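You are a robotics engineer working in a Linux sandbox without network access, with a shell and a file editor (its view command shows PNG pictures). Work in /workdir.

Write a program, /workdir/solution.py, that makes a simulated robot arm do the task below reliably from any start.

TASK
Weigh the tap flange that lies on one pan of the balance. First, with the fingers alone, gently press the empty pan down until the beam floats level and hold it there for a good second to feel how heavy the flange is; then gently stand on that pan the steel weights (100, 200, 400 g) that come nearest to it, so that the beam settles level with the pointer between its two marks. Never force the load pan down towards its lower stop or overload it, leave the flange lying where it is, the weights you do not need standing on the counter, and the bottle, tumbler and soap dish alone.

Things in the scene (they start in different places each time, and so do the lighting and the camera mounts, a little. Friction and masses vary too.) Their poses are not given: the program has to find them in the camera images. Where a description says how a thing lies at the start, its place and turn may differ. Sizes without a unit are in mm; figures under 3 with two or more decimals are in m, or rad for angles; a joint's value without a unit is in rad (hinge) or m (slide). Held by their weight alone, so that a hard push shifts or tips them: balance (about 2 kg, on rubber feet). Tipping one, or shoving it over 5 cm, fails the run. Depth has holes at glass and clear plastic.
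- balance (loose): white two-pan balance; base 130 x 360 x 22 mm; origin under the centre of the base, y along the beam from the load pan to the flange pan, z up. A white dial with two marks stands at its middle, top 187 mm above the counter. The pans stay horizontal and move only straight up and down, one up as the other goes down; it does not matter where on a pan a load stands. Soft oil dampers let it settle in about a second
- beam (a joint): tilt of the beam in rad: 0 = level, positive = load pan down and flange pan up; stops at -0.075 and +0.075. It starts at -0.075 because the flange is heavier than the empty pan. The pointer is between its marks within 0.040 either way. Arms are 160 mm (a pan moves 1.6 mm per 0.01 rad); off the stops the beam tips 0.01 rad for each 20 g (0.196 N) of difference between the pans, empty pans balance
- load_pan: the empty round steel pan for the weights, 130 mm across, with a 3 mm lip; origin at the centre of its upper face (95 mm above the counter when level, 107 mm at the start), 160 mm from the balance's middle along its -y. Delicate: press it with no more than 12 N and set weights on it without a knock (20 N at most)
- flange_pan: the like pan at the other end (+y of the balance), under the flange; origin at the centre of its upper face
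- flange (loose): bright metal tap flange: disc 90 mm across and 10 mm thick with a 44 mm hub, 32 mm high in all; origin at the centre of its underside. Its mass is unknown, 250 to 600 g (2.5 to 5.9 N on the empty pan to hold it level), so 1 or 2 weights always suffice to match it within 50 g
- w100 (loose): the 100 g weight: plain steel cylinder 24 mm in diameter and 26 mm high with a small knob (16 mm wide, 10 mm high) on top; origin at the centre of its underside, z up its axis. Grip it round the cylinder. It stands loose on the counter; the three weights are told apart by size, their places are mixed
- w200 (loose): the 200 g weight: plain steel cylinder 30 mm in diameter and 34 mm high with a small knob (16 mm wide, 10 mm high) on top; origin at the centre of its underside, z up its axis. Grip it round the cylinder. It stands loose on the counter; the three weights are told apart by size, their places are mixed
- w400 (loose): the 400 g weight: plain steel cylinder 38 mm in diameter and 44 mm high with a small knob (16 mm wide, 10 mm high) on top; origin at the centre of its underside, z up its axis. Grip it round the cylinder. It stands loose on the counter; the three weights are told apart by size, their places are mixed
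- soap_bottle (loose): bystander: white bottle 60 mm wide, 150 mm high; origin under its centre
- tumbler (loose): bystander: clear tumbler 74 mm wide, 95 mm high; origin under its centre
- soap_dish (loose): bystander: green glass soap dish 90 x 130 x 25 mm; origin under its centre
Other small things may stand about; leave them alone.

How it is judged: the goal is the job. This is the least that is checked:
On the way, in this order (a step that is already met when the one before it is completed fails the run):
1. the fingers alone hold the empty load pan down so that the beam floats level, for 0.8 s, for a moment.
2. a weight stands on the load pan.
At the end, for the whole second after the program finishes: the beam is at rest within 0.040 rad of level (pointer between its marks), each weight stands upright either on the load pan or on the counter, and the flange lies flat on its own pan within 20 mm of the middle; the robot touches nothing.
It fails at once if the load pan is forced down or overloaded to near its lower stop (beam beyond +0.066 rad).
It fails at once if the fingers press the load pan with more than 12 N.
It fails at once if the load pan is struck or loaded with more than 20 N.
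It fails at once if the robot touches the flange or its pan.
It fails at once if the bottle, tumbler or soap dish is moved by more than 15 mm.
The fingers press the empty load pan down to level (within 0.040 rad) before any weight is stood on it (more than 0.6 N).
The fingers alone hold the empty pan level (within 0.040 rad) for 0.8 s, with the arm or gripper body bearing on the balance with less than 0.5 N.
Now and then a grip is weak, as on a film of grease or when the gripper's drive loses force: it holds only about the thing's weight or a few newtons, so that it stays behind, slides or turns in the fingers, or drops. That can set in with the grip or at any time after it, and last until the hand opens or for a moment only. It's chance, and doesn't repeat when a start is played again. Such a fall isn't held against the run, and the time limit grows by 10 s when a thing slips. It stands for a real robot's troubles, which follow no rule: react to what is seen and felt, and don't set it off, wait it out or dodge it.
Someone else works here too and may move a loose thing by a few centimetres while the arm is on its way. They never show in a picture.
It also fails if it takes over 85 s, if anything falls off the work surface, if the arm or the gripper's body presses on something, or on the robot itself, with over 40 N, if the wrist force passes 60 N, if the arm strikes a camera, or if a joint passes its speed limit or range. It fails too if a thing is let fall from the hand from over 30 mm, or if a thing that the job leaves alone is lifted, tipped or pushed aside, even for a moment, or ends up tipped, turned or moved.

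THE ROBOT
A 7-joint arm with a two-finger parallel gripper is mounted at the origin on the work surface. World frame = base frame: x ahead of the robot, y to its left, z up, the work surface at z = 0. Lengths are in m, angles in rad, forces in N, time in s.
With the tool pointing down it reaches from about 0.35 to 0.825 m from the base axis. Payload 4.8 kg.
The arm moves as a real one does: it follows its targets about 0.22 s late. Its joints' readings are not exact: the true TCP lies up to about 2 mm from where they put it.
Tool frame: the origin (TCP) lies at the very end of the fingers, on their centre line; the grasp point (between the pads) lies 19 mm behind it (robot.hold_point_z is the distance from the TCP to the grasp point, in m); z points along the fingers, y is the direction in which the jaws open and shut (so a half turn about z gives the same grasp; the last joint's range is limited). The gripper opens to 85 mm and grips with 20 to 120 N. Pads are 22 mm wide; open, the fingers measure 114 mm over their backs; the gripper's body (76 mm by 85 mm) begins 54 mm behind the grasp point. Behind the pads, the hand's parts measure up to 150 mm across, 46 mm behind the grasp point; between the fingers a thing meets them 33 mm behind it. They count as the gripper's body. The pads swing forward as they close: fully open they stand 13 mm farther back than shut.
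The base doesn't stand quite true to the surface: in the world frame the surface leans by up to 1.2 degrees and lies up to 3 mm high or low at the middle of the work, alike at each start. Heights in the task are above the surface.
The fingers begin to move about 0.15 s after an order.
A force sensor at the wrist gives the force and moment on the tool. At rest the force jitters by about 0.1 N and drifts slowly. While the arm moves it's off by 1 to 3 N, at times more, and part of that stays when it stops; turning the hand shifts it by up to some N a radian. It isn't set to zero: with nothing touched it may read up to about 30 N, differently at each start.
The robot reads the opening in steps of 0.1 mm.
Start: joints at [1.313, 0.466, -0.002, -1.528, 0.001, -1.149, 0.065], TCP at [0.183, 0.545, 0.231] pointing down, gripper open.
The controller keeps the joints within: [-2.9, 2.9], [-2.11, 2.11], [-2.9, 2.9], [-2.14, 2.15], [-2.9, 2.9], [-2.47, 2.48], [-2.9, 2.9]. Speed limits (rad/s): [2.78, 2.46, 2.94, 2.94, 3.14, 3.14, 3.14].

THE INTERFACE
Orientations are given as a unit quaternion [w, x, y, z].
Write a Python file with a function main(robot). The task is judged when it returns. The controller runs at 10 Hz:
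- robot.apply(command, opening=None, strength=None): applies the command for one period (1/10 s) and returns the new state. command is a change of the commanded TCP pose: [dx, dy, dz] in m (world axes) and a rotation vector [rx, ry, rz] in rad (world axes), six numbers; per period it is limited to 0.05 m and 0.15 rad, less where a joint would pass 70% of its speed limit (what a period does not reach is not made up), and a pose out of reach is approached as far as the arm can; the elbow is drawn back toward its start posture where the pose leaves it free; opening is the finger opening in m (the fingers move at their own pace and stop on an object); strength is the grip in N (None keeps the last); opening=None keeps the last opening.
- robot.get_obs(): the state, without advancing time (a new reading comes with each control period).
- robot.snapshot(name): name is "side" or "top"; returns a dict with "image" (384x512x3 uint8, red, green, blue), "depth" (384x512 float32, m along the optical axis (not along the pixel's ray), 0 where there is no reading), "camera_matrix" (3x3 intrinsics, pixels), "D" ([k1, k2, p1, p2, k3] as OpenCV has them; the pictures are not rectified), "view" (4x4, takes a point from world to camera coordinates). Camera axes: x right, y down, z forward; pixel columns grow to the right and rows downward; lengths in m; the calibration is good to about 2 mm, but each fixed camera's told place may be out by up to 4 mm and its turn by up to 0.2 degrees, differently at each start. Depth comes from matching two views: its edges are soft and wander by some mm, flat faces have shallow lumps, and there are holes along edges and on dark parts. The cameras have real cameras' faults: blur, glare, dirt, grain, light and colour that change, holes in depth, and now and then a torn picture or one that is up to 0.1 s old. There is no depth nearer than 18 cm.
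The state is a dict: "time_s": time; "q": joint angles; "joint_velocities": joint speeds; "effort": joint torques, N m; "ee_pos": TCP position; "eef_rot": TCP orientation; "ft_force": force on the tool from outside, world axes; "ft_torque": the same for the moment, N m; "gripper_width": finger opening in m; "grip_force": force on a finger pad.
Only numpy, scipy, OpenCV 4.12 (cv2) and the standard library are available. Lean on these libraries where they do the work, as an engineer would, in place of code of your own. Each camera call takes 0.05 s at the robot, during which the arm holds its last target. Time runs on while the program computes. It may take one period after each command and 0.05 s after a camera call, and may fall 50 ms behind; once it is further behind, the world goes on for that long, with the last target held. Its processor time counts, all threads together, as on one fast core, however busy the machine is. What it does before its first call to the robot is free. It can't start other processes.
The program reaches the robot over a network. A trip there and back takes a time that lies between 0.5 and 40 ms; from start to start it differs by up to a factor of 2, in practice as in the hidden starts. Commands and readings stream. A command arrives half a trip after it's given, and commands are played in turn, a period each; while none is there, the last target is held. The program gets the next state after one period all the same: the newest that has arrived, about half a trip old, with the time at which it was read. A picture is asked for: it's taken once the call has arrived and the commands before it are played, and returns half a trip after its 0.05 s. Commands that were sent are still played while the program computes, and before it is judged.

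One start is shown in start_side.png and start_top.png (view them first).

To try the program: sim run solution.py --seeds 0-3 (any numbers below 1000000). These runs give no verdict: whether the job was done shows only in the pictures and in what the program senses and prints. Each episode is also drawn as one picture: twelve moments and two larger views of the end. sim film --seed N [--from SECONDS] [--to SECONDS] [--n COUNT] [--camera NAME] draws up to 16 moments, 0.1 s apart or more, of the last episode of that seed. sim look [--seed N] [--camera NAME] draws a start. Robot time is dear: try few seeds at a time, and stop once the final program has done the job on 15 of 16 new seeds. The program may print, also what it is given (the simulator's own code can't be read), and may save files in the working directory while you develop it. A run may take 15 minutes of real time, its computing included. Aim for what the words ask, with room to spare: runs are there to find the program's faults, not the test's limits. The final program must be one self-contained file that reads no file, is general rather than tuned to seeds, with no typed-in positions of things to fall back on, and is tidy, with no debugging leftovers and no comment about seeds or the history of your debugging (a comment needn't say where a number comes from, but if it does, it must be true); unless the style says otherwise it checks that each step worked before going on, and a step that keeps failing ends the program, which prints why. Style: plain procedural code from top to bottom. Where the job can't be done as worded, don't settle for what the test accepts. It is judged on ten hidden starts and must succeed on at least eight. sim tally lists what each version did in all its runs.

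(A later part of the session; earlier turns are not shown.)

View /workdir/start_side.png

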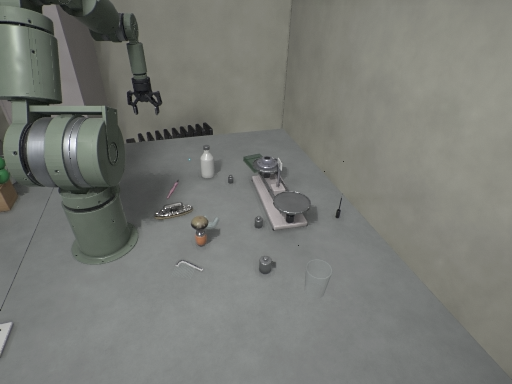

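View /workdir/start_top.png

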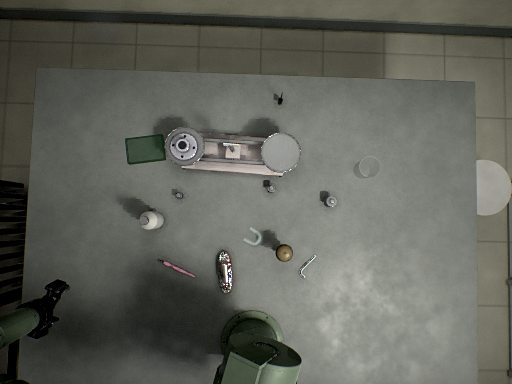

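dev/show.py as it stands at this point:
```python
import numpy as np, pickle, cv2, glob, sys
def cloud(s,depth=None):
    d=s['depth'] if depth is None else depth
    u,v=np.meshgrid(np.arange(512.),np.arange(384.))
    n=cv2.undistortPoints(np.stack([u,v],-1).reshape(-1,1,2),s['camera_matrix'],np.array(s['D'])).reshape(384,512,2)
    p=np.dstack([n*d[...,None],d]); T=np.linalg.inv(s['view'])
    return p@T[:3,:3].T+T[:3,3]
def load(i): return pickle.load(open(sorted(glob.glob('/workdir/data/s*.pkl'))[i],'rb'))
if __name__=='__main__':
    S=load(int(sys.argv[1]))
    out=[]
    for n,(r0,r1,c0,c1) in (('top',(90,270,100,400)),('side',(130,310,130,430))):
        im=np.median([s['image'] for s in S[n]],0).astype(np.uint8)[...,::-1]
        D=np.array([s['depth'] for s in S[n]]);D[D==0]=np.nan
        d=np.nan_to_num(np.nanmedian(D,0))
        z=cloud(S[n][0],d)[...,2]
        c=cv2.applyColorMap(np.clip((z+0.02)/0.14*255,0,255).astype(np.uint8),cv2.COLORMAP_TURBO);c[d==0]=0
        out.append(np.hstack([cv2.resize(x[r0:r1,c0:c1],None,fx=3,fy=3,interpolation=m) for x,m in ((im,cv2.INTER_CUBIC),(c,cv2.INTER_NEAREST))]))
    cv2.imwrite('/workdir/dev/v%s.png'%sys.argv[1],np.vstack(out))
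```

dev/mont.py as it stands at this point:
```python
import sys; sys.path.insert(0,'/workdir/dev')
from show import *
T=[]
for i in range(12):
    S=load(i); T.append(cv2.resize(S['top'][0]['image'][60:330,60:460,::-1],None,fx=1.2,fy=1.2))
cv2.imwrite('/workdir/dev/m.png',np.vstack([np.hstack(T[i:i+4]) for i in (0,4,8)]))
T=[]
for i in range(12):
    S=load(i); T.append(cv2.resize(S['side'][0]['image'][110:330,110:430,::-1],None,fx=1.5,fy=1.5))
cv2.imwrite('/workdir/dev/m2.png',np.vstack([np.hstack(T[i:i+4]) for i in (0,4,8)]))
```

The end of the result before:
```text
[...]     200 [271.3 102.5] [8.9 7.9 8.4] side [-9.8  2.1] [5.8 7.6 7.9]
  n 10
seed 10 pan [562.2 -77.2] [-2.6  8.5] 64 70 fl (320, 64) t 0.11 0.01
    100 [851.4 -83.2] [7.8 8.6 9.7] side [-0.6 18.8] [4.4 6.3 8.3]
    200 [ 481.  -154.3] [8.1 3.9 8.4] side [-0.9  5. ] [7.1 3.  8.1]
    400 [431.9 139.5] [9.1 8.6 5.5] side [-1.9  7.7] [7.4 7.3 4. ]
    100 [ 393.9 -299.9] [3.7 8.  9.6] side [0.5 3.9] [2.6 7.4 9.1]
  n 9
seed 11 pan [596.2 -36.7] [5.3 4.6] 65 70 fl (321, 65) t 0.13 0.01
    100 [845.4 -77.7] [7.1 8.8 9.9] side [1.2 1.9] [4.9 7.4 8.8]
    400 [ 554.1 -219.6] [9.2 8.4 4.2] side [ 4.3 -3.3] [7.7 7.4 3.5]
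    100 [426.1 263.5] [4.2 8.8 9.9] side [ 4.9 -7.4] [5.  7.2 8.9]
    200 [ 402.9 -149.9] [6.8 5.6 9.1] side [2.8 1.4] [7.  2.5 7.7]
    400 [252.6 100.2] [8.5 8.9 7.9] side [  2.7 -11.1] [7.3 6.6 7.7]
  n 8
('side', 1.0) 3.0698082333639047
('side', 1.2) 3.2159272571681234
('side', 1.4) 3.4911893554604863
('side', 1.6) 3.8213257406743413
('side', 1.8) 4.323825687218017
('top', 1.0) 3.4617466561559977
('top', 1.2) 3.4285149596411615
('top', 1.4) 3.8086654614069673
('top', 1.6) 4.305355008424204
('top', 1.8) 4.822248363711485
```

```bash
cd /workdir; cat > solution.py <<'E'
"""Weigh the flange: feel its weight on the empty pan, then match it with the steel weights.

Positions are in the counter frame: the base frame, levelled so that the counter is z = 0.
A hand pose is [x, y, z, yaw, tilt]; the jaws open across the yaw heading, and a positive
tilt leans the wrist along that heading.
"""
import itertools

import cv2
import numpy as np
from numpy.lib.stride_tricks import sliding_window_view
from scipy import ndimage
from scipy.optimize import linear_sum_assignment
from scipy.spatial.transform import Rotation

WEIGHTS = {100: (0.024, 0.026), 200: (0.030, 0.034), 400: (0.038, 0.044)}  # diameter, height
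KNOB = (0.016, 0.010)
TIP_HEIGHT = {100: 0.007, 200: 0.009, 400: 0.014}  # fingertips above a gripped weight's underside
PAN_RADIUS = 0.065
PAN_TOP = 0.107         # load pan at its upper stop
FLANGE_PAN = 0.087      # between the flange pan at its lower stop and the flange's disc
LEVEL_SINK = 0.012      # the load pan's travel from its upper stop to level
BEAM_ARM = 0.160
GRAMS_PER_M = 12500.0   # difference between the pans per metre of pan travel
NEWTONS_PER_GRAM = 0.00981
MARKS = 0.040
TRAVEL_HEIGHT = 0.215   # clears the dial
GRIP = 50.0
WRIST_LENGTH = 0.40
MIDDLE = np.array([0.55, 0.0, 0.0])  # the counter frame is levelled about this point
UP = np.array([0.0, 0.0, 1.0])
CELL, MAP_CORNER, MAP_SHAPE = 0.004, np.array([0.0, -0.7]), (250, 350)
LAYER = 0.01
GOOD_MATCH = 0.0062     # rms height error below which a weight counts as seen


def heading(angle):
    return np.array([np.cos(angle), np.sin(angle)])


def bearing(vector):
    return np.arctan2(vector[1], vector[0])


# ---------------------------------------------------------------- cameras

def median_depth(shots):
    """Per-pixel median of the depth readings, 0 where no picture has one."""
    stack = np.sort([shot["depth"] for shot in shots], axis=0)
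    last = len(stack) - 1
    holes = (stack == 0).sum(axis=0)
    picks = np.minimum([(holes + last) // 2, (holes + last + 1) // 2], last)
    return np.take_along_axis(stack, picks, axis=0).mean(axis=0)


def in_reach(points, inner=0.25, outer=0.88):
    radius = np.hypot(points[..., 0], points[..., 1])
    return (points[..., 0] > 0.15) & (radius > inner) & (radius < outer)


def counter_lean(plane):
    return Rotation.from_rotvec([plane[1], -plane[0], 0.0])


def calibrate(robot, name):
    """Fit the counter in one camera and express that camera in the counter frame."""
    shots = [robot.snapshot(name) for _ in range(3)]
    matrix, distortion = shots[0]["camera_matrix"], np.asarray(shots[0]["D"])
    rows, cols = shots[0]["depth"].shape
    pixels = np.dstack(np.meshgrid(np.arange(float(cols)), np.arange(float(rows))))
    flat = cv2.undistortPoints(pixels.reshape(-1, 1, 2), matrix, distortion).reshape(rows, cols, 2)
    pose = np.linalg.inv(shots[0]["view"])
    rays = np.dstack([flat, np.ones((rows, cols))]) @ pose[:3, :3].T
    points = (pose[:3, 3] + rays * median_depth(shots)[..., None])[::3, ::3]
    points = points[in_reach(points) & (np.abs(points[..., 1]) < 0.5)] - MIDDLE
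    design = np.c_[points[:, :2], np.ones(len(points))]
    plane = np.zeros(3)
    for band in (0.025, 0.010, 0.006, 0.005):
        near = np.abs(points[:, 2] - design @ plane) < band
        plane = np.linalg.lstsq(design[near], points[near, 2], rcond=None)[0]
    lean = counter_lean(plane).as_matrix()
    return {"name": name, "plane": plane, "matrix": matrix, "distortion": distortion,
            "eye": (pose[:3, 3] - MIDDLE - plane[2] * UP) @ lean + MIDDLE,
            "turn": lean.T @ pose[:3, :3], "rays": (rays @ lean).astype(np.float32)}


def look(robot, cam, frames=3):
    """The point that each pixel sees, NaN in depth holes."""
    depth = median_depth([robot.snapshot(cam["name"]) for _ in range(frames)])
    depth[depth == 0] = np.nan
    return cam["eye"].astype(np.float32) + cam["rays"] * depth[..., None]


def to_pixel(cam, point):
    local = (point - cam["eye"]) @ cam["turn"]
    pixel = cv2.projectPoints(local[None], np.zeros(3), np.zeros(3), cam["matrix"], cam["distortion"])[0]
    return np.round(pixel.ravel()[::-1]).astype(int)


def at_height(cam, rays, height):
    """Where rays cross a level plane."""
    return cam["eye"][:2] + rays[..., :2] / rays[..., 2:] * (height - cam["eye"][2])


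# ---------------------------------------------------------------- finding things

def find_pan(cam, points, height, near=None):
    """Centre of a pan-sized disc at that height, or None."""
    mask = in_reach(points) & (np.abs(points[..., 2] - height) < 0.008)
    if near is not None:
        mask &= np.linalg.norm(points[..., :2] - near, axis=-1) < 2 * PAN_RADIUS
    mask = cv2.morphologyEx(mask.astype(np.uint8), cv2.MORPH_OPEN, np.ones((3, 3), np.uint8))
    labels, _ = ndimage.label(mask)
    for label in np.argsort(-np.bincount(labels.ravel())[1:])[:3] + 1:
        disc = at_height(cam, cam["rays"][labels == label], height)
        centre, radius = cv2.minEnclosingCircle(disc.astype(np.float32))
        if abs(radius - PAN_RADIUS) < 0.008:
            return np.array(centre)
    return None


def render_weight(cam, rays, grams, centre, axis, floor):
    """The blurred height image that a weight would give along these rays."""
    diameter, height = WEIGHTS[grams]
    fine = cv2.resize(rays, None, fx=3, fy=3).astype(float)
    offset = cam["eye"] - centre
    along, along0 = fine @ axis, offset @ axis
    across, across0 = fine - along[..., None] * axis, offset - along0 * axis
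    a, b = (across ** 2).sum(axis=-1), across @ across0
    depth = (floor - cam["eye"][2]) / fine[..., 2]
    with np.errstate(invalid="ignore", divide="ignore"):
        for width, top in ((diameter, height / 2), (KNOB[0], height / 2 + KNOB[1])):
            root = np.sqrt(b * b - a * (across0 @ across0 - width ** 2 / 4))
            ends = (-height / 2 - along0) / along, (top - along0) / along
            enter = np.maximum((-b - root) / a, np.minimum(*ends))
            leave = np.minimum((-b + root) / a, np.maximum(*ends))
            depth = np.where(enter < leave, np.minimum(depth, enter), depth)
    image = cv2.resize(cam["eye"][2] + depth * fine[..., 2], rays.shape[1::-1], interpolation=cv2.INTER_AREA)
    return cv2.GaussianBlur(image, (0, 0), 1.1)


def match_weight(cam, points, grams, xy, search, floor=0.0, axis=UP):
    """Best place for a weight within `search` pixels of xy, and the rms height error there."""
    diameter, height = WEIGHTS[grams]
    centre = np.r_[xy, floor + (height if axis[2] else diameter) / 2]
    half = 14
    for reach in (search, 1):
        row, col = to_pixel(cam, centre)
        pad = half + reach + 1
        seen = points[max(row - pad, 0):row + pad + 1, max(col - pad, 0):col + pad + 1, 2]
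        if seen.shape != (2 * pad + 1, 2 * pad + 1):
            return centre[:2], 1.0
        rays = cam["rays"][row - half:row + half + 1, col - half:col + half + 1]
        model = render_weight(cam, rays, grams, centre, axis, floor)
        outline = model > floor + 0.002
        errors = np.abs(sliding_window_view(seen, model.shape)[:, :, outline] - model[outline])
        cost = (np.fmin(errors, 0.012) ** 2).mean(axis=-1)
        i, j = np.add(np.unravel_index(cost[1:-1, 1:-1].argmin(), (2 * reach + 1,) * 2), 1)
        down, right = [k - reach - 1 + np.clip((c[0] - c[2]) / max(2 * (c[0] - 2 * c[1] + c[2]), 1e-12), -0.5, 0.5)
                       for k, c in ((i, cost[i - 1:i + 2, j]), (j, cost[i, j - 1:j + 2]))]
        ray = cv2.getRectSubPix(cam["rays"], (1, 1), (col + right, row + down))[0, 0]
        centre[:2] += at_height(cam, ray, centre[2]) - at_height(cam, cam["rays"][row, col], centre[2])
    return centre[:2], np.sqrt(cost[i, j])


def find_weights(scene, top, side, wanted):
    """Give each wanted weight the bump on the counter that fits it best in both cameras."""
    heights = cv2.GaussianBlur(np.nan_to_num(top[..., 2]), (0, 0), 1.0)
    peaks = (heights == ndimage.maximum_filter(heights, 9)) & (heights > 0.016) & (heights < 0.065)
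    bumps = top[peaks & in_reach(top, 0.33, 0.82)][:, :2]
    fits = {}
    costs = np.ones((len(wanted), max(len(bumps), len(wanted))))
    for (i, grams), (j, bump) in itertools.product(enumerate(wanted), enumerate(bumps)):
        top_xy, top_error = match_weight(scene["top"], top, grams, bump, 2)
        side_xy, side_error = match_weight(scene["side"], side, grams, top_xy, 4)
        fits[i, j] = {"top": top_xy, "side": side_xy if side_error < GOOD_MATCH else None}
        costs[i, j] = (top_error + min(side_error, top_error + 0.002)) / 2
    return {wanted[i]: fits[i, j] for i, j in zip(*linear_sum_assignment(costs)) if costs[i, j] < GOOD_MATCH}


def to_cells(xy):
    return tuple(np.moveaxis(np.clip(((xy - MAP_CORNER) / CELL).astype(int), 0, np.subtract(MAP_SHAPE, 1)), -1, 0))


def paint(heights, xy, radius, height):
    cv2.circle(heights, tuple(int(k) for k in to_cells(xy)[::-1]), int(round(radius / CELL)), height, -1)


def obstacle_map(cam, top):
    """Height of whatever stands on the counter; wide depth holes are glass, as high as the tumbler."""
    holes = ndimage.binary_fill_holes(np.isnan(top[..., 2])).astype(np.uint8)
    glass = cv2.morphologyEx(holes, cv2.MORPH_OPEN, np.ones((13, 13), np.uint8)) > 0
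    glass = at_height(cam, cam["rays"][glass], 0.05)
    points = np.r_[top[top[..., 2] < 0.2], np.c_[glass, np.full(len(glass), 0.095)]]
    points = points[in_reach(points)]
    heights = np.zeros(MAP_SHAPE, np.float32)
    np.maximum.at(heights, to_cells(points[:, :2]), points[:, 2])
    return cv2.morphologyEx(heights, cv2.MORPH_CLOSE, np.ones((3, 3), np.uint8))


def load_pan_height(scene, side):
    """Height of the load pan's bare face as the side camera sees it."""
    face = np.linalg.norm(side[..., :2] - scene["pan"], axis=-1) < PAN_RADIUS - 0.010
    face &= np.abs(side[..., 2] - PAN_TOP + LEVEL_SINK) < LEVEL_SINK + 0.006
    face = ndimage.binary_erosion(face, iterations=2)
    if face.sum() < 30:
        raise RuntimeError("the load pan is out of the side camera's sight")
    return float(np.median(side[face][:, 2]))


def pan_sink(robot, scene, frames=2):
    """How far the load pan stands below its upper stop."""
    return scene["pan_top"] - load_pan_height(scene, look(robot, scene["side"], frames))


def follow_pan(robot, scene):
    """Check that the load pan is still where it was, and follow it if not."""
    for _ in range(3):
        side = look(robot, scene["side"], 2)
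        centre = find_pan(scene["side"], side, load_pan_height(scene, side), scene["pan"])
        if centre is not None:
            shift = centre + scene["pan_bias"] - scene["pan"]
            if np.linalg.norm(shift) > 0.008:
                print(f"the load pan has moved by {np.round(shift * 1000)} mm")
                scene["pan"] = scene["pan"] + shift
            return
    raise RuntimeError("the load pan can no longer be found")


def survey(robot):
    """Find the balance, the weights and the obstacles while the arm is out of the way."""
    scene = {name: calibrate(robot, name) for name in ("top", "side")}
    for _ in range(3):
        top, side = look(robot, scene["top"], 4), look(robot, scene["side"], 4)
        pan, flange = find_pan(scene["top"], top, PAN_TOP), find_pan(scene["top"], top, FLANGE_PAN)
        side_pan = find_pan(scene["side"], side, PAN_TOP, pan)
        found = find_weights(scene, top, side, list(WEIGHTS))
        if len(found) == len(WEIGHTS) and all(centre is not None for centre in (pan, flange, side_pan)):
            break
    else:
        raise RuntimeError("the balance and the three weights could not all be found")

    # The two cameras' told places are about equally wrong, so they meet half way.
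    gaps = [fit["side"] - fit["top"] for fit in found.values() if fit["side"] is not None]
    shift = np.r_[np.mean(gaps + [side_pan - pan], axis=0) / 2, 0.0]
    scene["top"]["eye"] += shift
    scene["side"]["eye"] -= shift
    scene.update(pan=pan + shift[:2], pan_bias=pan - side_pan + 2 * shift[:2], beam=bearing(flange - pan),
                 obstacles=obstacle_map(scene["top"], top + shift), counter={}, loaded={})
    scene["pan_top"] = load_pan_height(scene, side - shift)
    for grams, fit in found.items():
        xy = fit["top"] + shift[:2] if fit["side"] is None else (fit["top"] + fit["side"]) / 2
        scene["counter"][grams] = xy
        paint(scene["obstacles"], xy, WEIGHTS[grams][0] / 2 + 0.012, 0.0)
    return scene


# ---------------------------------------------------------------- planning

def orientation(pose):
    return Rotation.from_euler("ZYX", [pose[3], pose[4], np.pi])


def hand_points(opening):
    """Points that fill the hand's outline, in the tool frame."""
    backs = opening / 2 + 0.015
    slabs = [(0.011, backs, 0.0), (0.013, backs + 0.003, 0.03), (0.020, backs + 0.010, 0.05),
             (0.020, backs + 0.018, 0.06), (0.038, 0.043, 0.073), (0.040, 0.045, 0.11), (0.045, 0.045, 0.15)]
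    return np.array([[x, y, -back] for wide, long, back in slabs
                     for x in np.linspace(-wide, wide, 5) for y in np.linspace(-long, long, 11)])


def free_space(scene, without):
    """For each height layer, the level distance to the nearest obstacle that reaches up to it."""
    heights = scene["obstacles"].copy()
    for grams, xy in scene["counter"].items():
        if grams != without:
            paint(heights, xy, WEIGHTS[grams][0] / 2, WEIGHTS[grams][1] + KNOB[1])
    return np.array([cv2.distanceTransform((heights < max(level, LAYER)).astype(np.uint8), cv2.DIST_L2, 5) * CELL
                     for level in np.arange(0.0, 0.22, LAYER)])


def clearance(space, points):
    layers = np.clip(((points[:, 2] - 0.005) / LAYER).astype(int), 0, len(space) - 1)
    return space[(layers, *to_cells(points[:, :2]))].min()


def reachable(pose):
    wrist = pose[:2] + heading(pose[3]) * np.sin(pose[4]) * WRIST_LENGTH
    return abs(pose[3] - bearing(pose)) < 2.4 and (pose[4] == 0 or 0.36 < np.linalg.norm(wrist) < 0.78)


def grip_pose(grams, xy, floor, yaw, tilt):
    """The hand's pose when it holds a weight that stands at xy on a floor of that height."""
    tip = xy - heading(yaw) * np.sin(tilt) * 0.015
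    return np.r_[tip, floor + TIP_HEIGHT[grams] + 0.008 * abs(np.sin(tilt)), yaw, tilt]


def open_width(grams):
    return WEIGHTS[grams][0] + 0.036


def plan_grasp(scene, grams, preferred_yaw):
    """The grasp with room to spare that needs the least tilting and turning."""
    space, hand = free_space(scene, grams), hand_points(open_width(grams))
    xy = scene["counter"][grams]
    options = []
    for turn, tilt in itertools.product(np.radians(np.arange(-100, 101, 10)), np.radians([0, -10, 10, -20, 20])):
        pose = grip_pose(grams, xy, 0.0, bearing(xy) + turn, tilt)
        if reachable(pose):
            room = clearance(space, pose[:3] + orientation(pose).apply(hand))
            options.append((min(room, 0.022) - 0.02 * abs(tilt) - 0.001 * abs(pose[3] - preferred_yaw), room, pose))
    _, room, pose = max(options, key=lambda option: option[0])
    if room < 0.004:
        raise RuntimeError(f"there is no room for the hand at the {grams} g weight")
    print("plan", grams, np.round(pose, 3), "room", round(float(room), 3))
    return pose


def plan_placing(scene, grams, tilt, present_yaw):
    """A spot on the load pan away from the weights on it, with the jaws opening past them."""
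    if scene["loaded"]:
        others = np.mean(list(scene["loaded"].values()), axis=0)
        away, distance = bearing(-others), np.clip(0.058 - np.linalg.norm(others), 0.02, 0.038)
    else:
        away, distance = scene["beam"] - np.pi / 2, 0.028
    spot = scene["pan"] + heading(away) * distance
    poses = [grip_pose(grams, spot, PAN_TOP, away + k * np.pi, tilt) for k in range(-2, 3)]
    return spot, min(poses, key=lambda pose: abs(pose[3] - present_yaw) + 10 * (not reachable(pose)))


def curve(start, goal, via, shares):
    """Poses on the way from start to goal, drawn towards the point `via` in plan."""
    shares = shares[:, None]
    poses = start + (goal - start) * shares
    if via is not None:
        poses[:, :2] += 2 * shares * (1 - shares) * (via - (start[:2] + goal[:2]) / 2)
    return poses


def plan_carry(scene, grams, start, goal):
    """A way that keeps over the counter up to the load pan, and the lowest safe height for it."""
    along = heading(scene["beam"])
    offset = start[:2] - scene["pan"]
    via = start[:2] - along * (offset @ along) if offset @ along > PAN_RADIUS else None
    space = free_space(scene, grams)
    body = np.r_[hand_points(WEIGHTS[grams][0]), hand_points(0.0)[:55] + UP * (TIP_HEIGHT[grams] + 0.015)]
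    points = np.concatenate([np.r_[pose[:2], 0.0] + orientation(pose).apply(body)
                             for pose in curve(start, goal, via, np.linspace(0.15, 1, 18))])
    for height in goal[2] + np.arange(0.032, 0.13, 0.015):
        if clearance(space, points + UP * height) > 0.018:
            break
    return via, height


# ---------------------------------------------------------------- moving

def make_arm(robot, scene):
    """The arm's state: its latest reading and its commanded pose in the counter frame."""
    plane = (scene["top"]["plane"] + scene["side"]["plane"]) / 2
    arm = {"robot": robot, "obs": robot.get_obs(), "lean": counter_lean(plane), "lift": plane[2]}
    arm["rotation"] = arm["lean"].inv() * Rotation.from_quat(np.roll(arm["obs"]["eef_rot"], -1))
    arm["pose"] = np.r_[tcp(arm), bearing(arm["rotation"].apply([1, 0, 0])), 0.0]
    arm["home"] = arm["pose"].copy()
    return arm


def tcp(arm):
    return arm["lean"].inv().apply(arm["obs"]["ee_pos"] - MIDDLE - UP * arm["lift"]) + MIDDLE


def step(arm, pose, opening=None):
    rotation = orientation(pose)
    change = arm["lean"].apply([pose[:3] - arm["pose"][:3], (rotation * arm["rotation"].inv()).as_rotvec()])
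    arm["obs"] = arm["robot"].apply(change.ravel(), opening=opening, strength=GRIP)
    arm["pose"], arm["rotation"] = np.array(pose), rotation


def hold(arm, periods, opening=None):
    """Stay put, and return the mean upward force on the hand."""
    forces = []
    for _ in range(periods):
        step(arm, arm["pose"], opening)
        forces.append(arm["obs"]["ft_force"][2])
    return np.mean(forces)


def move(arm, goal, speed, via=None, stop=None, opening=None, settle=3):
    """Move smoothly at that mean speed. Returns False, halted, as soon as stop(reading) is true."""
    start = arm["pose"]
    length = np.linalg.norm(np.diff(curve(start, goal, via, np.linspace(0, 1, 9))[:, :3], axis=0), axis=1).sum()
    seconds = max(length / speed, np.abs(goal - start)[3:].max() / 0.8, 1.6 * np.sqrt(length), 0.1)
    times = np.linspace(0, 1, int(np.ceil(seconds * 10)) + 1)[1:]
    for pose in [*curve(start, goal, via, times ** 2 * (3 - 2 * times)), *[goal] * settle]:
        step(arm, pose, opening)
        if stop and stop(arm["obs"]):
            step(arm, np.r_[tcp(arm), pose[3:]])
            return False
    return True


def with_height(pose, height):
    return np.r_[pose[:2], height, pose[3:]]


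def pushed(arm, limit):
    """A stop test: the upward force has grown by that much from now."""
    start = arm["obs"]["ft_force"][2]
    return lambda obs: obs["ft_force"][2] - start > limit


def travel(arm, goal, opening):
    """Take the empty hand up, and round the base to above the goal."""
    if arm["pose"][2] < TRAVEL_HEIGHT - 0.005:
        move(arm, with_height(arm["pose"], TRAVEL_HEIGHT), 0.2, settle=1)
    start = arm["pose"]
    half = (bearing(goal) - bearing(start)) / 2
    radius = (np.linalg.norm(start[:2]) + np.linalg.norm(goal[:2])) / 2
    goal = with_height(goal, TRAVEL_HEIGHT)
    move(arm, goal, 0.35, heading(bearing(start) + half) * radius / np.cos(half), opening=opening, settle=4)
    for _ in range(3):
        if np.linalg.norm(tcp(arm) - goal[:3]) < 0.006:
            return
        hold(arm, 5)
        if np.linalg.norm(tcp(arm) - goal[:3]) >= 0.006:
            arm["pose"] = np.r_[tcp(arm), goal[3:]]
            move(arm, goal, 0.2, settle=4)
    raise RuntimeError("the arm does not reach its goal")


def lower_onto_pan(arm, scene, gap, sink, stop):
    """Go down until the pan has sunk by `sink`, in steps too short to take it near its lower stop.

    `gap` is the free distance expected before contact. Returns False if stop(reading) ends it.
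    """
    rest = sunk = max(pan_sink(arm["robot"], scene), 0.0)
    sink = max(sink, rest + 0.004)
    for _ in range(8):
        touching = sunk > rest + 0.0025
        if touching and sunk > sink - 0.0015:
            return True
        wanted = sink - sunk + (0.0 if touching else max(gap, 0.0))
        drop = max(min(wanted, LEVEL_SINK + 0.005 - max(sunk, rest)), 0.002)
        gap -= drop
        if not move(arm, with_height(arm["pose"], arm["pose"][2] - drop), 0.012 if gap < 0.003 else 0.025,
                    stop=stop, settle=4):
            return False
        sunk = pan_sink(arm["robot"], scene)
        print("  lower", round(drop * 1e3, 1), "gap", round(gap * 1e3, 1), "sunk", round(sunk * 1e3, 1))
    raise RuntimeError("the load pan does not follow the hand")


# ---------------------------------------------------------------- the job

def feel_flange(arm, scene):
    """Hold the empty pan level with the shut fingers and return the flange's mass in grams."""
    robot = arm["robot"]
    for _ in range(3):
        travel(arm, np.r_[scene["pan"], 0.0, bearing(scene["pan"]), 0.0], 0.0)
        follow_pan(robot, scene)
        ready = np.r_[scene["pan"], PAN_TOP + 0.010, arm["pose"][3:]]
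        move(arm, with_height(ready, PAN_TOP + 0.03), 0.12, settle=0)
        move(arm, ready, 0.03, settle=6)
        before = hold(arm, 10)
        reached = lower_onto_pan(arm, scene, 0.010, LEVEL_SINK, pushed(arm, 9.0))
        if reached:
            hold(arm, 5)
            pressed = hold(arm, 15)
            sunk, height = pan_sink(robot, scene, 5), tcp(arm)[2]
        move(arm, ready, 0.025, settle=6)
        after = hold(arm, 10)
        if reached and abs(sunk - LEVEL_SINK) < 0.004:
            grams = (pressed - (before + after) / 2) / NEWTONS_PER_GRAM + (LEVEL_SINK - sunk) * GRAMS_PER_M
            print("feel", round(pressed - before, 2), round(pressed - after, 2), sunk, height - (PAN_TOP - sunk))
            if 200 < grams < 650 and abs(before - after) < 0.6:
                # The touch also tells the counter's height better than the cameras do.
                error = height - (PAN_TOP - sunk)
                arm["lift"] += error
                arm["pose"][2] -= error
                return grams
        print("the pan was not held level with a steady force; pressing again")
    raise RuntimeError("the flange's weight could not be felt")


def nearest_weights(flange):
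    """Lightest first: the pan then stays at its upper stop until the last weight is set down."""
    sets = [chosen for count in (1, 2) for chosen in itertools.combinations(sorted(WEIGHTS), count)]
    return min(sets, key=lambda chosen: abs(sum(chosen) - flange))


def look_from_aside(arm, scene, grams):
    """Clear the cameras' view and find a weight on the counter afresh."""
    travel(arm, arm["home"], None)
    for _ in range(3):
        top, side = look(arm["robot"], scene["top"]), look(arm["robot"], scene["side"])
        found = find_weights(scene, top, side, list(scene["counter"]))
        if grams in found:
            scene["obstacles"] = obstacle_map(scene["top"], top)
            for other, fit in found.items():
                xy = fit["top"] if fit["side"] is None else (fit["top"] + fit["side"]) / 2
                scene["counter"][other] = xy
                paint(scene["obstacles"], xy, WEIGHTS[other][0] / 2 + 0.012, 0.0)
            return found[grams]["side"] is not None
    raise RuntimeError(f"the {grams} g weight is not standing on the counter")


def sight_weight(robot, scene, grams):
    """Where the side camera now sees a weight near its known place, or None."""
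    xy, error = match_weight(scene["side"], look(robot, scene["side"]), grams, scene["counter"][grams], 20)
    print("  sight", grams, np.round((xy - scene["counter"][grams]) * 1e3, 1), round(error * 1e3, 1))
    return xy if error < GOOD_MATCH else None


def slipped(grams):
    """A stop test: the fingers are no longer round the weight's cylinder."""
    return lambda obs: abs(obs["gripper_width"] - WEIGHTS[grams][0]) > 0.003


def grasp(arm, scene, grams):
    """Close the fingers round a weight on the counter, looking again on the way down."""
    visible = True
    for _ in range(5):
        pose = plan_grasp(scene, grams, bearing(scene["counter"][grams]))
        travel(arm, pose, open_width(grams))
        move(arm, with_height(pose, 0.10), 0.15, stop=pushed(arm, 10.0))
        if visible:
            xy = sight_weight(arm["robot"], scene, grams)
            if xy is None:
                visible = look_from_aside(arm, scene, grams)
                continue
            if np.linalg.norm(xy - scene["counter"][grams]) > 0.007:
                print(f"the {grams} g weight has moved")
                scene["counter"][grams] = xy
                continue
        if move(arm, pose, 0.06, stop=pushed(arm, 6.0), settle=4):
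            hold(arm, 8, 0.0)
            print("  grip", arm["obs"]["gripper_width"], arm["obs"]["grip_force"], np.round((tcp(arm) - pose[:3]) * 1e3, 1))
            if not slipped(grams)(arm["obs"]):
                return
            hold(arm, 6, open_width(grams))
        print(f"the grasp of the {grams} g weight missed")
        visible = look_from_aside(arm, scene, grams)
    raise RuntimeError(f"the {grams} g weight could not be grasped")


def carry_to_pan(arm, scene, grams, flange):
    """Stand the gripped weight on the load pan. Returns False if it slips on the way."""
    start, lost = arm["pose"], slipped(grams)
    spot, goal = plan_placing(scene, grams, start[4], start[3])
    via, height = plan_carry(scene, grams, start, goal)
    print("  carry", via, height)
    if not (move(arm, with_height(start, height), 0.09, stop=lost, settle=1)
            and move(arm, with_height(goal, height), 0.15, via, stop=lost, settle=4)):
        return False
    follow_pan(arm["robot"], scene)
    spot, goal = plan_placing(scene, grams, start[4], goal[3])
    if not move(arm, with_height(goal, goal[2] + 0.032), 0.06, stop=lost, settle=0):
        return False
    balanced = LEVEL_SINK + (sum(scene["loaded"]) + grams - flange) / GRAMS_PER_M
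    blocked = pushed(arm, 10.0)
    return lower_onto_pan(arm, scene, 0.032, min(balanced, LEVEL_SINK), lambda obs: lost(obs) or blocked(obs))


def load_weight(arm, scene, grams, flange):
    """Take a weight from the counter to the load pan, and see that it stands there."""
    robot = arm["robot"]
    for _ in range(4):
        grasp(arm, scene, grams)
        if not carry_to_pan(arm, scene, grams, flange):
            print(f"the {grams} g weight slipped", arm["obs"]["time_s"], tcp(arm), arm["obs"]["gripper_width"])
        hold(arm, 7, open_width(grams))
        spot = arm["pose"][:2]
        move(arm, with_height(arm["pose"], TRAVEL_HEIGHT), 0.12)
        side = look(robot, scene["side"])
        xy, error = match_weight(scene["side"], side, grams, spot, 8, load_pan_height(scene, side))
        print("  on pan", np.round((xy - spot) * 1e3, 1), round(error * 1e3, 1), arm["obs"]["time_s"])
        if error < GOOD_MATCH and np.linalg.norm(xy - scene["pan"]) < PAN_RADIUS:
            scene["loaded"][grams] = xy - scene["pan"]
            del scene["counter"][grams]
            return
        if sight_weight(robot, scene, grams) is None:
            look_from_aside(arm, scene, grams)
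    raise RuntimeError(f"the {grams} g weight keeps slipping")


def main(robot):
    try:
        scene = survey(robot)
        arm = make_arm(robot, scene)
        flange = feel_flange(arm, scene)
        chosen = nearest_weights(flange)
        print(f"the flange feels like {flange:.0f} g; loading {chosen}")
        for grams in chosen:
            load_weight(arm, scene, grams, flange)
        hold(arm, 10)
        tilt = (pan_sink(robot, scene, 5) - LEVEL_SINK) / BEAM_ARM
        if abs(tilt) > MARKS:
            raise RuntimeError(f"the beam settled at {tilt:+.3f} rad, outside its marks")
        print(f"done: the beam stands at {tilt:+.3f} rad, expected {(sum(chosen) - flange) / 2000:+.3f}")
    except RuntimeError as reason:
        print(f"stopped: {reason}")
E
cat > dev/wrap.txt <<'E'

_main = main
def main(robot):
    import pickle, time, os
    log, snaps = [], []
    class R:
        hold_point_z = robot.hold_point_z
        def get_obs(s): return robot.get_obs()
        def apply(s, c, opening=None, strength=None):
            o = robot.apply(c, opening=opening, strength=strength); log.append((np.array(c), opening, o)); return o
        def snapshot(s, n):
            x = robot.snapshot(n); snaps.append((n, log[-1][2]['time_s'] if log else 0, x)); return x
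    try: _main(R())
    finally:
        fn='/workdir/data/r_%d.pkl' % (time.time()*1000); print(fn)
        pickle.dump((log, snaps), open(fn, 'wb'))
E
cat > dev/run.sh <<'E'
cd /workdir; cat ${2:-solution.py} dev/wrap.txt > dev/logged.py; sim run dev/logged.py --seeds $1
E
cat > dev/t2.py <<'E'
import sys,time; sys.path.insert(0,'/workdir/dev'); sys.path.insert(0,'/workdir')
from show import load
from solution import *
np.set_printoptions(precision=3,suppress=True,linewidth=200)
class R:
    def __init__(s,S): s.S=S; s.k=0
    def snapshot(s,n): s.k+=1; return s.S[n][s.k%5]
T=[]
for i in range(12):
    S=load(i); t0=time.time(); sc=survey(R(S)); t1=time.time()
    print(i,sc['pan'],sc['pan_bias'],round(sc['pan_top'],4),round(sc['beam'],2),sc['counter'],'%.2f'%(t1-t0))
    im=cv2.applyColorMap((sc['obstacles']/.2*255).clip(0,255).astype(np.uint8),cv2.COLORMAP_TURBO)
    for g in WEIGHTS:
        t0=time.time(); p=plan_grasp(sc,g,bearing(sc['counter'][g])); sp,goal=plan_placing(sc,g,p[4],p[3]); via,h=plan_carry(sc,g,p,goal); print('      ',goal,via,h,'%.2f'%(time.time()-t0))
        im[to_cells((p[:3]+orientation(p).apply(hand_points(open_width(g))))[:,:2])]=(255,255,255)
        im[to_cells(curve(p,goal,via,np.linspace(0,1,50))[:,:2])]=(0,0,255)
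    T.append(cv2.resize(im[50:220,50:300][::-1,::-1],None,fx=1.9,fy=1.9))
cv2.imwrite('/workdir/dev/m.png',np.vstack([np.hstack(T[i:i+4]) for i in (0,4,8)]))
E
python3 dev/t2.py
```

View /workdir/dev/m.png

```text
0 [ 0.617 -0.201] [-0.     0.002] 0.108 1.38 {100: array([ 0.45 , -0.234], dtype=float32), 200: array([ 0.525, -0.082], dtype=float32), 400: array([0.375, 0.207], dtype=float32)} 0.24
plan 100 [ 0.45  -0.234  0.007 -0.48   0.   ] room 0.052
       [ 0.644 -0.206  0.114 -0.194  0.   ] None 0.161 0.04
plan 200 [ 0.525 -0.082  0.009 -0.154  0.   ] room 0.031
       [ 0.644 -0.206  0.116 -0.194  0.   ] [ 0.506 -0.179] 0.16299999999999998 0.04
plan 400 [0.375 0.207 0.014 0.505 0.   ] room 0.083
       [ 0.644 -0.206  0.121 -0.194  0.   ] [ 0.307 -0.14 ] 0.16799999999999998 0.04
1 [ 0.684 -0.062] [-0.  0.] 0.1072 1.75 {100: array([ 0.417, -0.233], dtype=float32), 200: array([0.412, 0.257], dtype=float32), 400: array([ 0.411, -0.109], dtype=float32)} 0.20
plan 100 [ 0.417 -0.233  0.007 -0.509  0.   ] room 0.047
       [ 0.712 -0.057  0.114  0.179  0.   ] None 0.161 0.04
plan 200 [0.412 0.257 0.009 0.557 0.   ] room 0.058
       [ 0.712 -0.057  0.116  0.179  0.   ] [ 0.477 -0.1  ] 0.16299999999999998 0.04
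plan 400 [ 0.411 -0.109  0.014 -0.259  0.   ] room 0.058
       [ 0.712 -0.057  0.121  0.179  0.   ] None 0.16799999999999998 0.04
2 [ 0.616 -0.091] [ 0.004 -0.004] 0.1065 1.42 {100: array([ 0.491, -0.05 ], dtype=float32), 200: array([ 0.366, -0.318], dtype=float32), 400: array([0.483, 0.123], dtype=float32)} 0.22
plan 100 [ 0.491 -0.05   0.007 -0.101  0.   ] room 0.028
       [ 0.644 -0.095  0.114 -0.151  0.   ] None 0.161 0.04
plan 200 [ 0.366 -0.318  0.009 -0.716  0.   ] room 0.136
       [ 0.644 -0.095  0.116 -0.151  0.   ] None 0.16299999999999998 0.04
plan 400 [0.483 0.123 0.014 0.25  0.   ] room 0.072
       [ 0.644 -0.095  0.121 -0.151  0.   ] [ 0.454 -0.067] 0.16799999999999998 0.04
3 [ 0.663 -0.193] [0.001 0.   ] 0.1067 1.6 {100: array([ 0.431, -0.111], dtype=float32), 200: array([ 0.454, -0.325], dtype=float32), 400: array([0.409, 0.125], dtype=float32)} 0.21
plan 100 [ 0.431 -0.111  0.007 -0.252  0.   ] room 0.047
       [ 0.691 -0.192  0.114  0.033  0.   ] [ 0.434 -0.2  ] 0.161 0.04
plan 200 [ 0.454 -0.325  0.009 -0.621  0.   ] room 0.061
       [ 0.691 -0.192  0.116  0.033  0.   ] None 0.16299999999999998 0.04
plan 400 [0.409 0.125 0.014 0.297 0.   ] room 0.088
       [ 0.691 -0.192  0.121  0.033  0.   ] [ 0.42  -0.201] 0.16799999999999998 0.04
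4 [ 0.638 -0.195] [ 0.002 -0.002] 0.1069 1.4 {100: array([ 0.422, -0.044], dtype=float32), 200: array([0.538, 0.161], dtype=float32), 400: array([ 0.406, -0.166], dtype=float32)} 0.20
plan 100 [ 0.422 -0.044  0.007 -0.105  0.   ] room 0.041
       [ 0.665 -0.2    0.114 -0.167  0.   ] [ 0.404 -0.156] 0.161 0.04
plan 200 [0.538 0.161 0.009 0.29  0.   ] room 0.044
       [ 0.665 -0.2    0.116 -0.167  0.   ] [ 0.483 -0.169] 0.16299999999999998 0.04
plan 400 [ 0.406 -0.166  0.014 -0.389  0.   ] room 0.046
       [ 0.665 -0.2    0.121 -0.167  0.   ] None 0.16799999999999998 0.04
5 [ 0.614 -0.157] [-0.002  0.002] 0.1071 1.49 {100: array([0.399, 0.252], dtype=float32), 200: array([ 0.412, -0.151], dtype=float32), 400: array([ 0.52 , -0.241], dtype=float32)} 0.21
plan 100 [0.399 0.252 0.007 0.563 0.   ] room 0.092
       [ 0.642 -0.16   0.114 -0.085  0.   ] [ 0.366 -0.136] 0.161 0.04
plan 200 [ 0.412 -0.151  0.009 -0.351  0.   ] room 0.041
       [ 0.642 -0.16   0.116 -0.085  0.   ] None 0.16299999999999998 0.04
plan 400 [ 0.52  -0.241  0.014  0.613  0.   ] room 0.02
       [ 0.642 -0.16   0.121 -0.085  0.   ] None 0.16799999999999998 0.04
6 [ 0.634 -0.208] [-0.001  0.003] 0.107 1.53 {100: array([0.396, 0.161], dtype=float32), 200: array([ 0.528, -0.348], dtype=float32), 400: array([0.49, 0.04], dtype=float32)} 0.19
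plan 100 [0.396 0.161 0.007 0.387 0.   ] room 0.078
       [ 0.662 -0.21   0.114 -0.043  0.   ] [ 0.38  -0.197] 0.161 0.03
plan 200 [ 0.532 -0.351  0.012 -0.583 -0.349] room 0.026
       [ 0.667 -0.21   0.119 -0.043 -0.349] None 0.16573616114660533 0.03
plan 400 [0.49  0.04  0.014 0.081 0.   ] room 0.068
       [ 0.662 -0.21   0.121 -0.043  0.   ] [ 0.48  -0.202] 0.16799999999999998 0.04
7 [ 0.615 -0.091] [-0.002 -0.004] 0.1079 1.47 {100: array([ 0.463, -0.178], dtype=float32), 200: array([ 0.512, -0.042], dtype=float32), 400: array([0.469, 0.144], dtype=float32)} 0.20
plan 100 [ 0.463 -0.178  0.007 -0.368  0.   ] room 0.055
       [ 0.643 -0.094  0.114 -0.106  0.   ] None 0.161 0.03
plan 200 [ 0.514 -0.042  0.01  -0.256 -0.175] room 0.02
       [ 0.646 -0.094  0.117 -0.106 -0.175] None 0.16438918542133543 0.03
plan 400 [0.469 0.144 0.014 0.297 0.   ] room 0.076
       [ 0.643 -0.094  0.121 -0.106  0.   ] [ 0.446 -0.073] 0.16799999999999998 0.03
8 [ 0.681 -0.149] [-0.001 -0.004] 0.1058 1.68 {100: array([ 0.484, -0.125], dtype=float32), 200: array([0.412, 0.14 ], dtype=float32), 400: array([ 0.423, -0.056], dtype=float32)} 0.19
plan 100 [ 0.484 -0.125  0.007 -0.252  0.   ] room 0.038
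       [ 0.709 -0.146  0.114  0.11   0.   ] None 0.161 0.04
plan 200 [0.412 0.14  0.009 0.327 0.   ] room 0.091
       [ 0.709 -0.146  0.116  0.11   0.   ] [ 0.447 -0.174] 0.16299999999999998 0.03
plan 400 [ 0.423 -0.056  0.014 -0.131  0.   ] room 0.04
       [ 0.709 -0.146  0.121  0.11   0.   ] [ 0.436 -0.176] 0.16799999999999998 0.03
9 [ 0.677 -0.131] [-0.001 -0.   ] 0.107 1.69 {100: array([ 0.495, -0.348], dtype=float32), 200: array([0.517, 0.062], dtype=float32), 400: array([ 0.507, -0.091], dtype=float32)} 0.20
plan 100 [ 0.495 -0.348  0.007 -0.613  0.   ] room 0.113
       [ 0.705 -0.128  0.114  0.116  0.   ] None 0.161 0.04
plan 200 [0.517 0.062 0.009 0.119 0.   ] room 0.056
       [ 0.705 -0.128  0.116  0.116  0.   ] [ 0.541 -0.147] 0.16299999999999998 0.03
plan 400 [ 0.507 -0.091  0.014 -0.177  0.   ] room 0.072
       [ 0.705 -0.128  0.121  0.116  0.   ] None 0.16799999999999998 0.04
10 [ 0.561 -0.075] [0.002 0.002] 0.106 1.43 {100: array([ 0.394, -0.298], dtype=float32), 200: array([ 0.48 , -0.152], dtype=float32), 400: array([0.431, 0.143], dtype=float32)} 0.17
plan 100 [ 0.394 -0.298  0.007 -0.648  0.   ] room 0.104
       [ 0.589 -0.079  0.114 -0.145  0.   ] None 0.161 0.04
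plan 200 [ 0.482 -0.15   0.01   0.741 -0.175] room 0.02
       [ 0.592 -0.079  0.117 -0.145 -0.175] None 0.16438918542133543 0.04
plan 400 [0.431 0.143 0.014 0.321 0.   ] room 0.064
       [ 0.589 -0.079  0.121 -0.145  0.   ] [ 0.403 -0.051] 0.16799999999999998 0.04
11 [ 0.598 -0.038] [-0.001  0.   ] 0.1083 1.38 {100: array([0.428, 0.261], dtype=float32), 200: array([ 0.405, -0.149], dtype=float32), 400: array([ 0.556, -0.221], dtype=float32)} 0.20
plan 100 [ 0.432  0.265  0.01   0.896 -0.349] room 0.022
       [ 0.631 -0.044  0.117 -0.193 -0.349] [0.381 0.004] 0.16373616114660536 0.04
plan 200 [ 0.405 -0.149  0.009 -0.353  0.   ] room 0.097
       [ 0.626 -0.043  0.116 -0.193  0.   ] None 0.16299999999999998 0.04
plan 400 [ 0.556 -0.221  0.014 -0.378  0.   ] room 0.049
       [ 0.626 -0.043  0.121 -0.193  0.   ] None 0.16799999999999998 0.04
```

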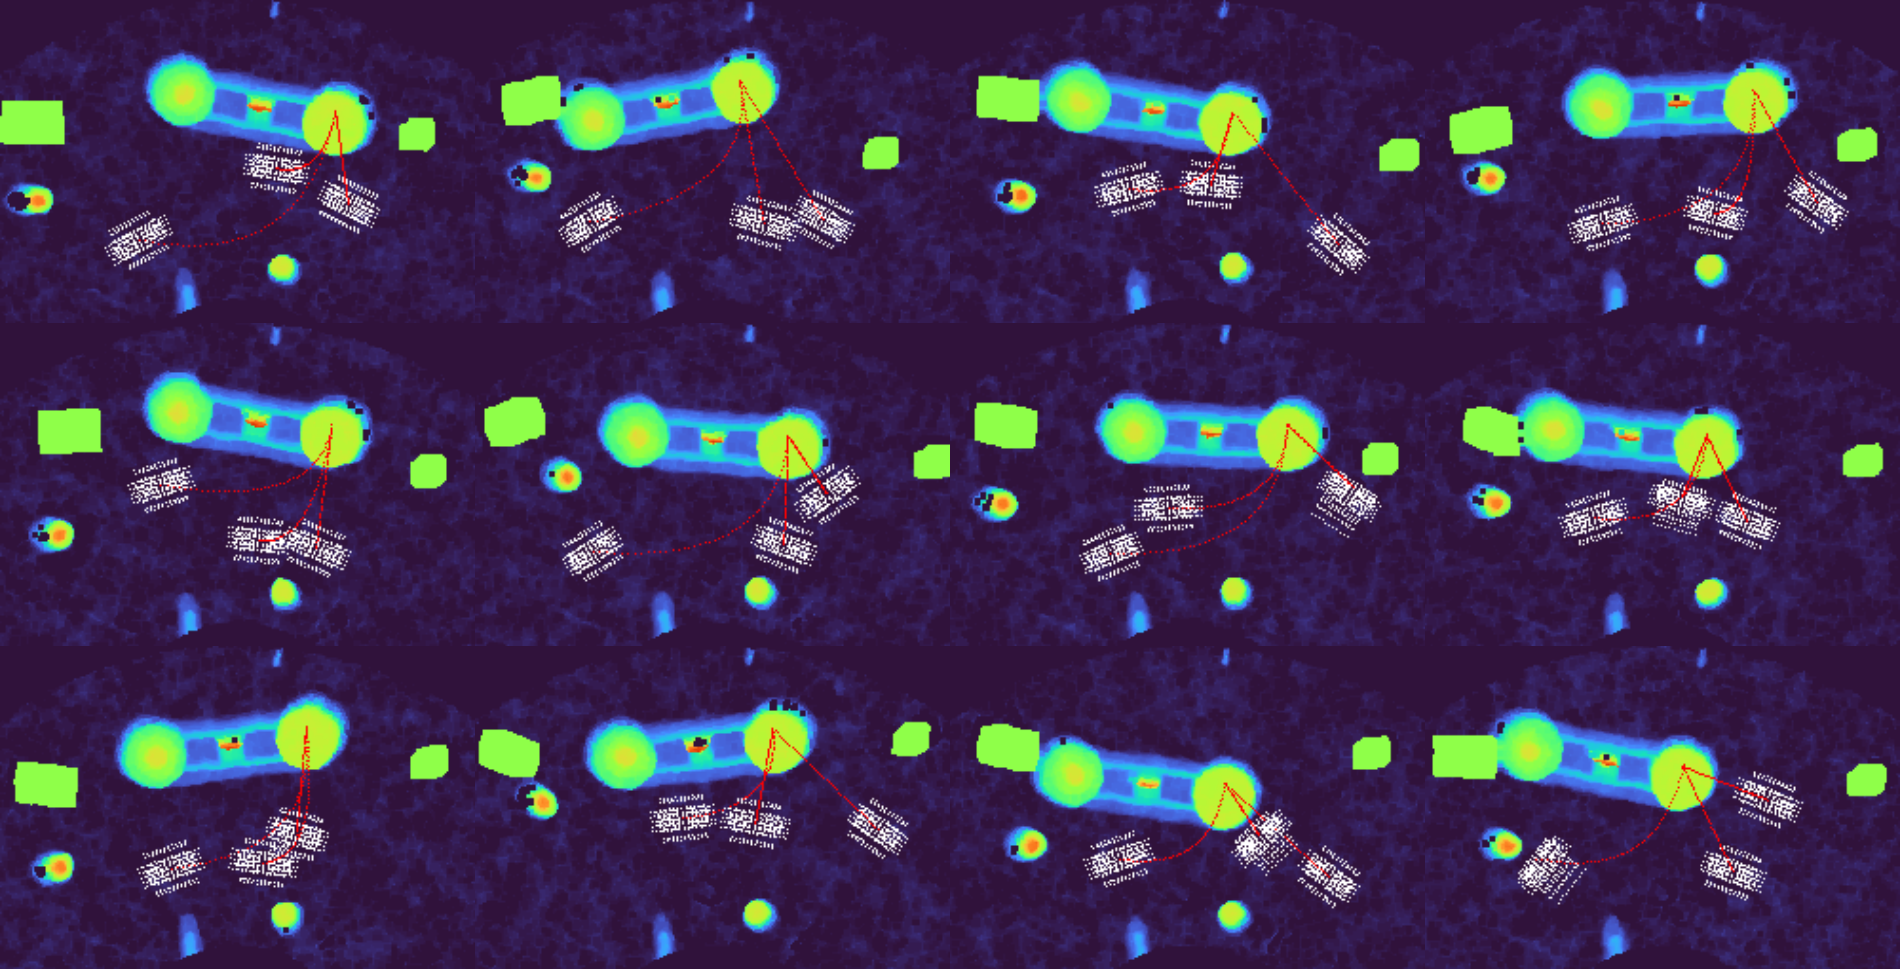

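```bash
cd /workdir; sed -i 's/UP \* (TIP_HEIGHT\[grams\] + 0.015)/UP * (TIP_HEIGHT[grams] + 0.005)/' solution.py; bash dev/run.sh 0-2
```

```text
seed 0: stopped at 52.01 s: the program stopped with an error, or used up its computing time (52.01 s, 0.05 s of it while the program computed)
  peaks (forces smoothed over 0.04 s; joint_speed as a share of its limit): {'wrist_N': 23.21, 'joint_speed': 0.27}
  printed:
    Traceback (most recent call last):
      File "/workdir/dev/logged.py", line 617, in main
        pickle.dump((log, snaps), open(fn, 'wb'))
        ~~~~~~~~~~~^^^^^^^^^^^^^^^^^^^^^^^^^^^^^^
    OSError: [Errno 27] File too large
      lower 16.7 gap -6.7 sunk 10.7
    feel 5.73 5.65 0.013841837644577026 0.00478768778434914
    the flange feels like 557 g; loading (200, 400)
    plan 200 [ 0.525 -0.082  0.009 -0.154  0.   ] room 0.029
      sight 200 [-0.5  0.8] 3.5
      grip 0.028462 48.529635071754456 [-1.7  0.5  0.2]
      carry [ 0.50595764 -0.17979842] 0.148
      lower 16.6 gap 15.4 sunk 0.4
      lower 16.6 gap -1.2 sunk 2.1
      lower 2.2 gap -3.5 sunk 5.2
      on pan [1.4 0.4] 5.3 30.6083
    plan 400 [0.375 0.208 0.014 0.506 0.   ] room 0.085
      sight 400 [-0.4 -1.2] 3.1
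      grip 0.036594 50.31593978404999 [0.  0.4 0.4]
      carry [ 0.30762934 -0.14167359] 0.153
      lower 16.5 gap 15.5 sunk -0.3
      lower 16.5 gap -0.9 sunk 3.7
      lower 8.3 gap -9.3 sunk 9.5
      lower 2.5 gap -11.7 sunk 12.6
      on pan [1.  0.6] 5.3 50.2667
    done: the beam stands at +0.019 rad, expected +0.022
    /workdir/data/r_1799214751690.pkl
seed 1: stopped at 52.34 s: the program stopped with an error, or used up its computing time (52.34 s, 0.06 s of it while the program computed)
  peaks (forces smoothed over 0.04 s; joint_speed as a share of its limit): {'wrist_N': 35.53, 'joint_speed': 0.28}
  printed:
    Traceback (most recent call last):
      File "/workdir/dev/logged.py", line 617, in main
        pickle.dump((log, snaps), open(fn, 'wb'))
        ~~~~~~~~~~~^^^^^^^^^^^^^^^^^^^^^^^^^^^^^^
    OSError: [Errno 27] File too large
      lower 17.0 gap -7.0 sunk 7.7
      lower 4.3 gap -11.3 sunk 11.4
    feel 2.87 3.0 0.012205839157104492 0.0014073361666213369
    the flange feels like 297 g; loading (100, 200)
    plan 100 [ 0.418 -0.233  0.007 -0.508  0.   ] room 0.029
      sight 100 [-0.6 -0.9] 3.9
      grip 0.022149 48.48358333110809 [0.3 0.3 0.9]
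      carry None 0.14600000000000002
      lower 17.0 gap 15.0 sunk 0.5
      lower 16.5 gap -1.5 sunk 2.6
      on pan [1.  0.3] 6.0 31.9167
    plan 200 [0.413 0.257 0.009 0.557 0.   ] room 0.073
      sight 200 [ 0.8 -0.2] 2.2
      grip 0.028462 49.36615347862244 [0.1 0.4 0.4]
      carry [ 0.47727021 -0.09922271] 0.148
      lower 17.0 gap 15.0 sunk -1.0
      lower 17.0 gap -2.0 sunk 1.5
      lower 10.5 gap -12.5 sunk 12.1
      on pan [1.7 0.4] 5.8 50.5917
    done: the beam stands at +0.002 rad, expected +0.002
    /workdir/data/r_1799214753451.pkl
seed 2: stopped at 51.93 s: the program stopped with an error, or used up its computing time (51.93 s, 0.07 s of it while the program computed)
  peaks (forces smoothed over 0.04 s; joint_speed as a share of its limit): {'wrist_N': 25.44, 'joint_speed': 0.27}; upsets: ['w100 was moved 19 mm at 5.1 s']
  printed:
    Traceback (most recent call last):
      File "/workdir/dev/logged.py", line 617, in main
        pickle.dump((log, snaps), open(fn, 'wb'))
        ~~~~~~~~~~~^^^^^^^^^^^^^^^^^^^^^^^^^^^^^^
    OSError: [Errno 27] File too large
      lower 16.7 gap -6.7 sunk 8.2
      lower 3.8 gap -10.5 sunk 12.1
    feel 4.45 4.63 0.011746793985366821 0.0016102342655664875
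    the flange feels like 466 g; loading (100, 400)
    plan 100 [ 0.491 -0.049  0.007 -0.1    0.   ] room 0.026
      sight 100 [ 17.9 -11.2] 3.0
    the 100 g weight has moved
    plan 100 [ 0.512 -0.061  0.008 -0.119 -0.175] room 0.02
      sight 100 [-0.8  2.5] 2.0
      grip 0.022149 48.658981919288635 [-2.2 -0.5  0. ]
      carry None 0.14738918542133544
      lower 17.0 gap 15.0 sunk -0.3
      lower 17.0 gap -2.0 sunk 1.0
      lower 3.0 gap -5.0 sunk 4.4
      on pan [-2.8 -0.3] 4.9 33.5917
    plan 400 [0.482 0.123 0.014 0.25  0.   ] room 0.072
      sight 400 [ 1.  -0.4] 4.1
      grip 0.036808 49.38019931316376 [-2.8 -0.7  0.1]
      carry [ 0.45328901 -0.06611981] 0.153
      lower 17.0 gap 15.0 sunk -0.5
      lower 17.0 gap -2.0 sunk 2.3
      lower 9.7 gap -11.7 sunk 11.8
      on pan [ 0.  -0.6] 5.2 50.2417
    done: the beam stands at +0.029 rad, expected +0.017
    /workdir/data/r_1799214752253.pkl
seed 0 drawn, picture: /workdir/pics/film_16_0.png
seed 1 drawn, picture: /workdir/pics/film_16_1.png
seed 2 drawn, picture: /workdir/pics/film_16_2.png
3 run
```

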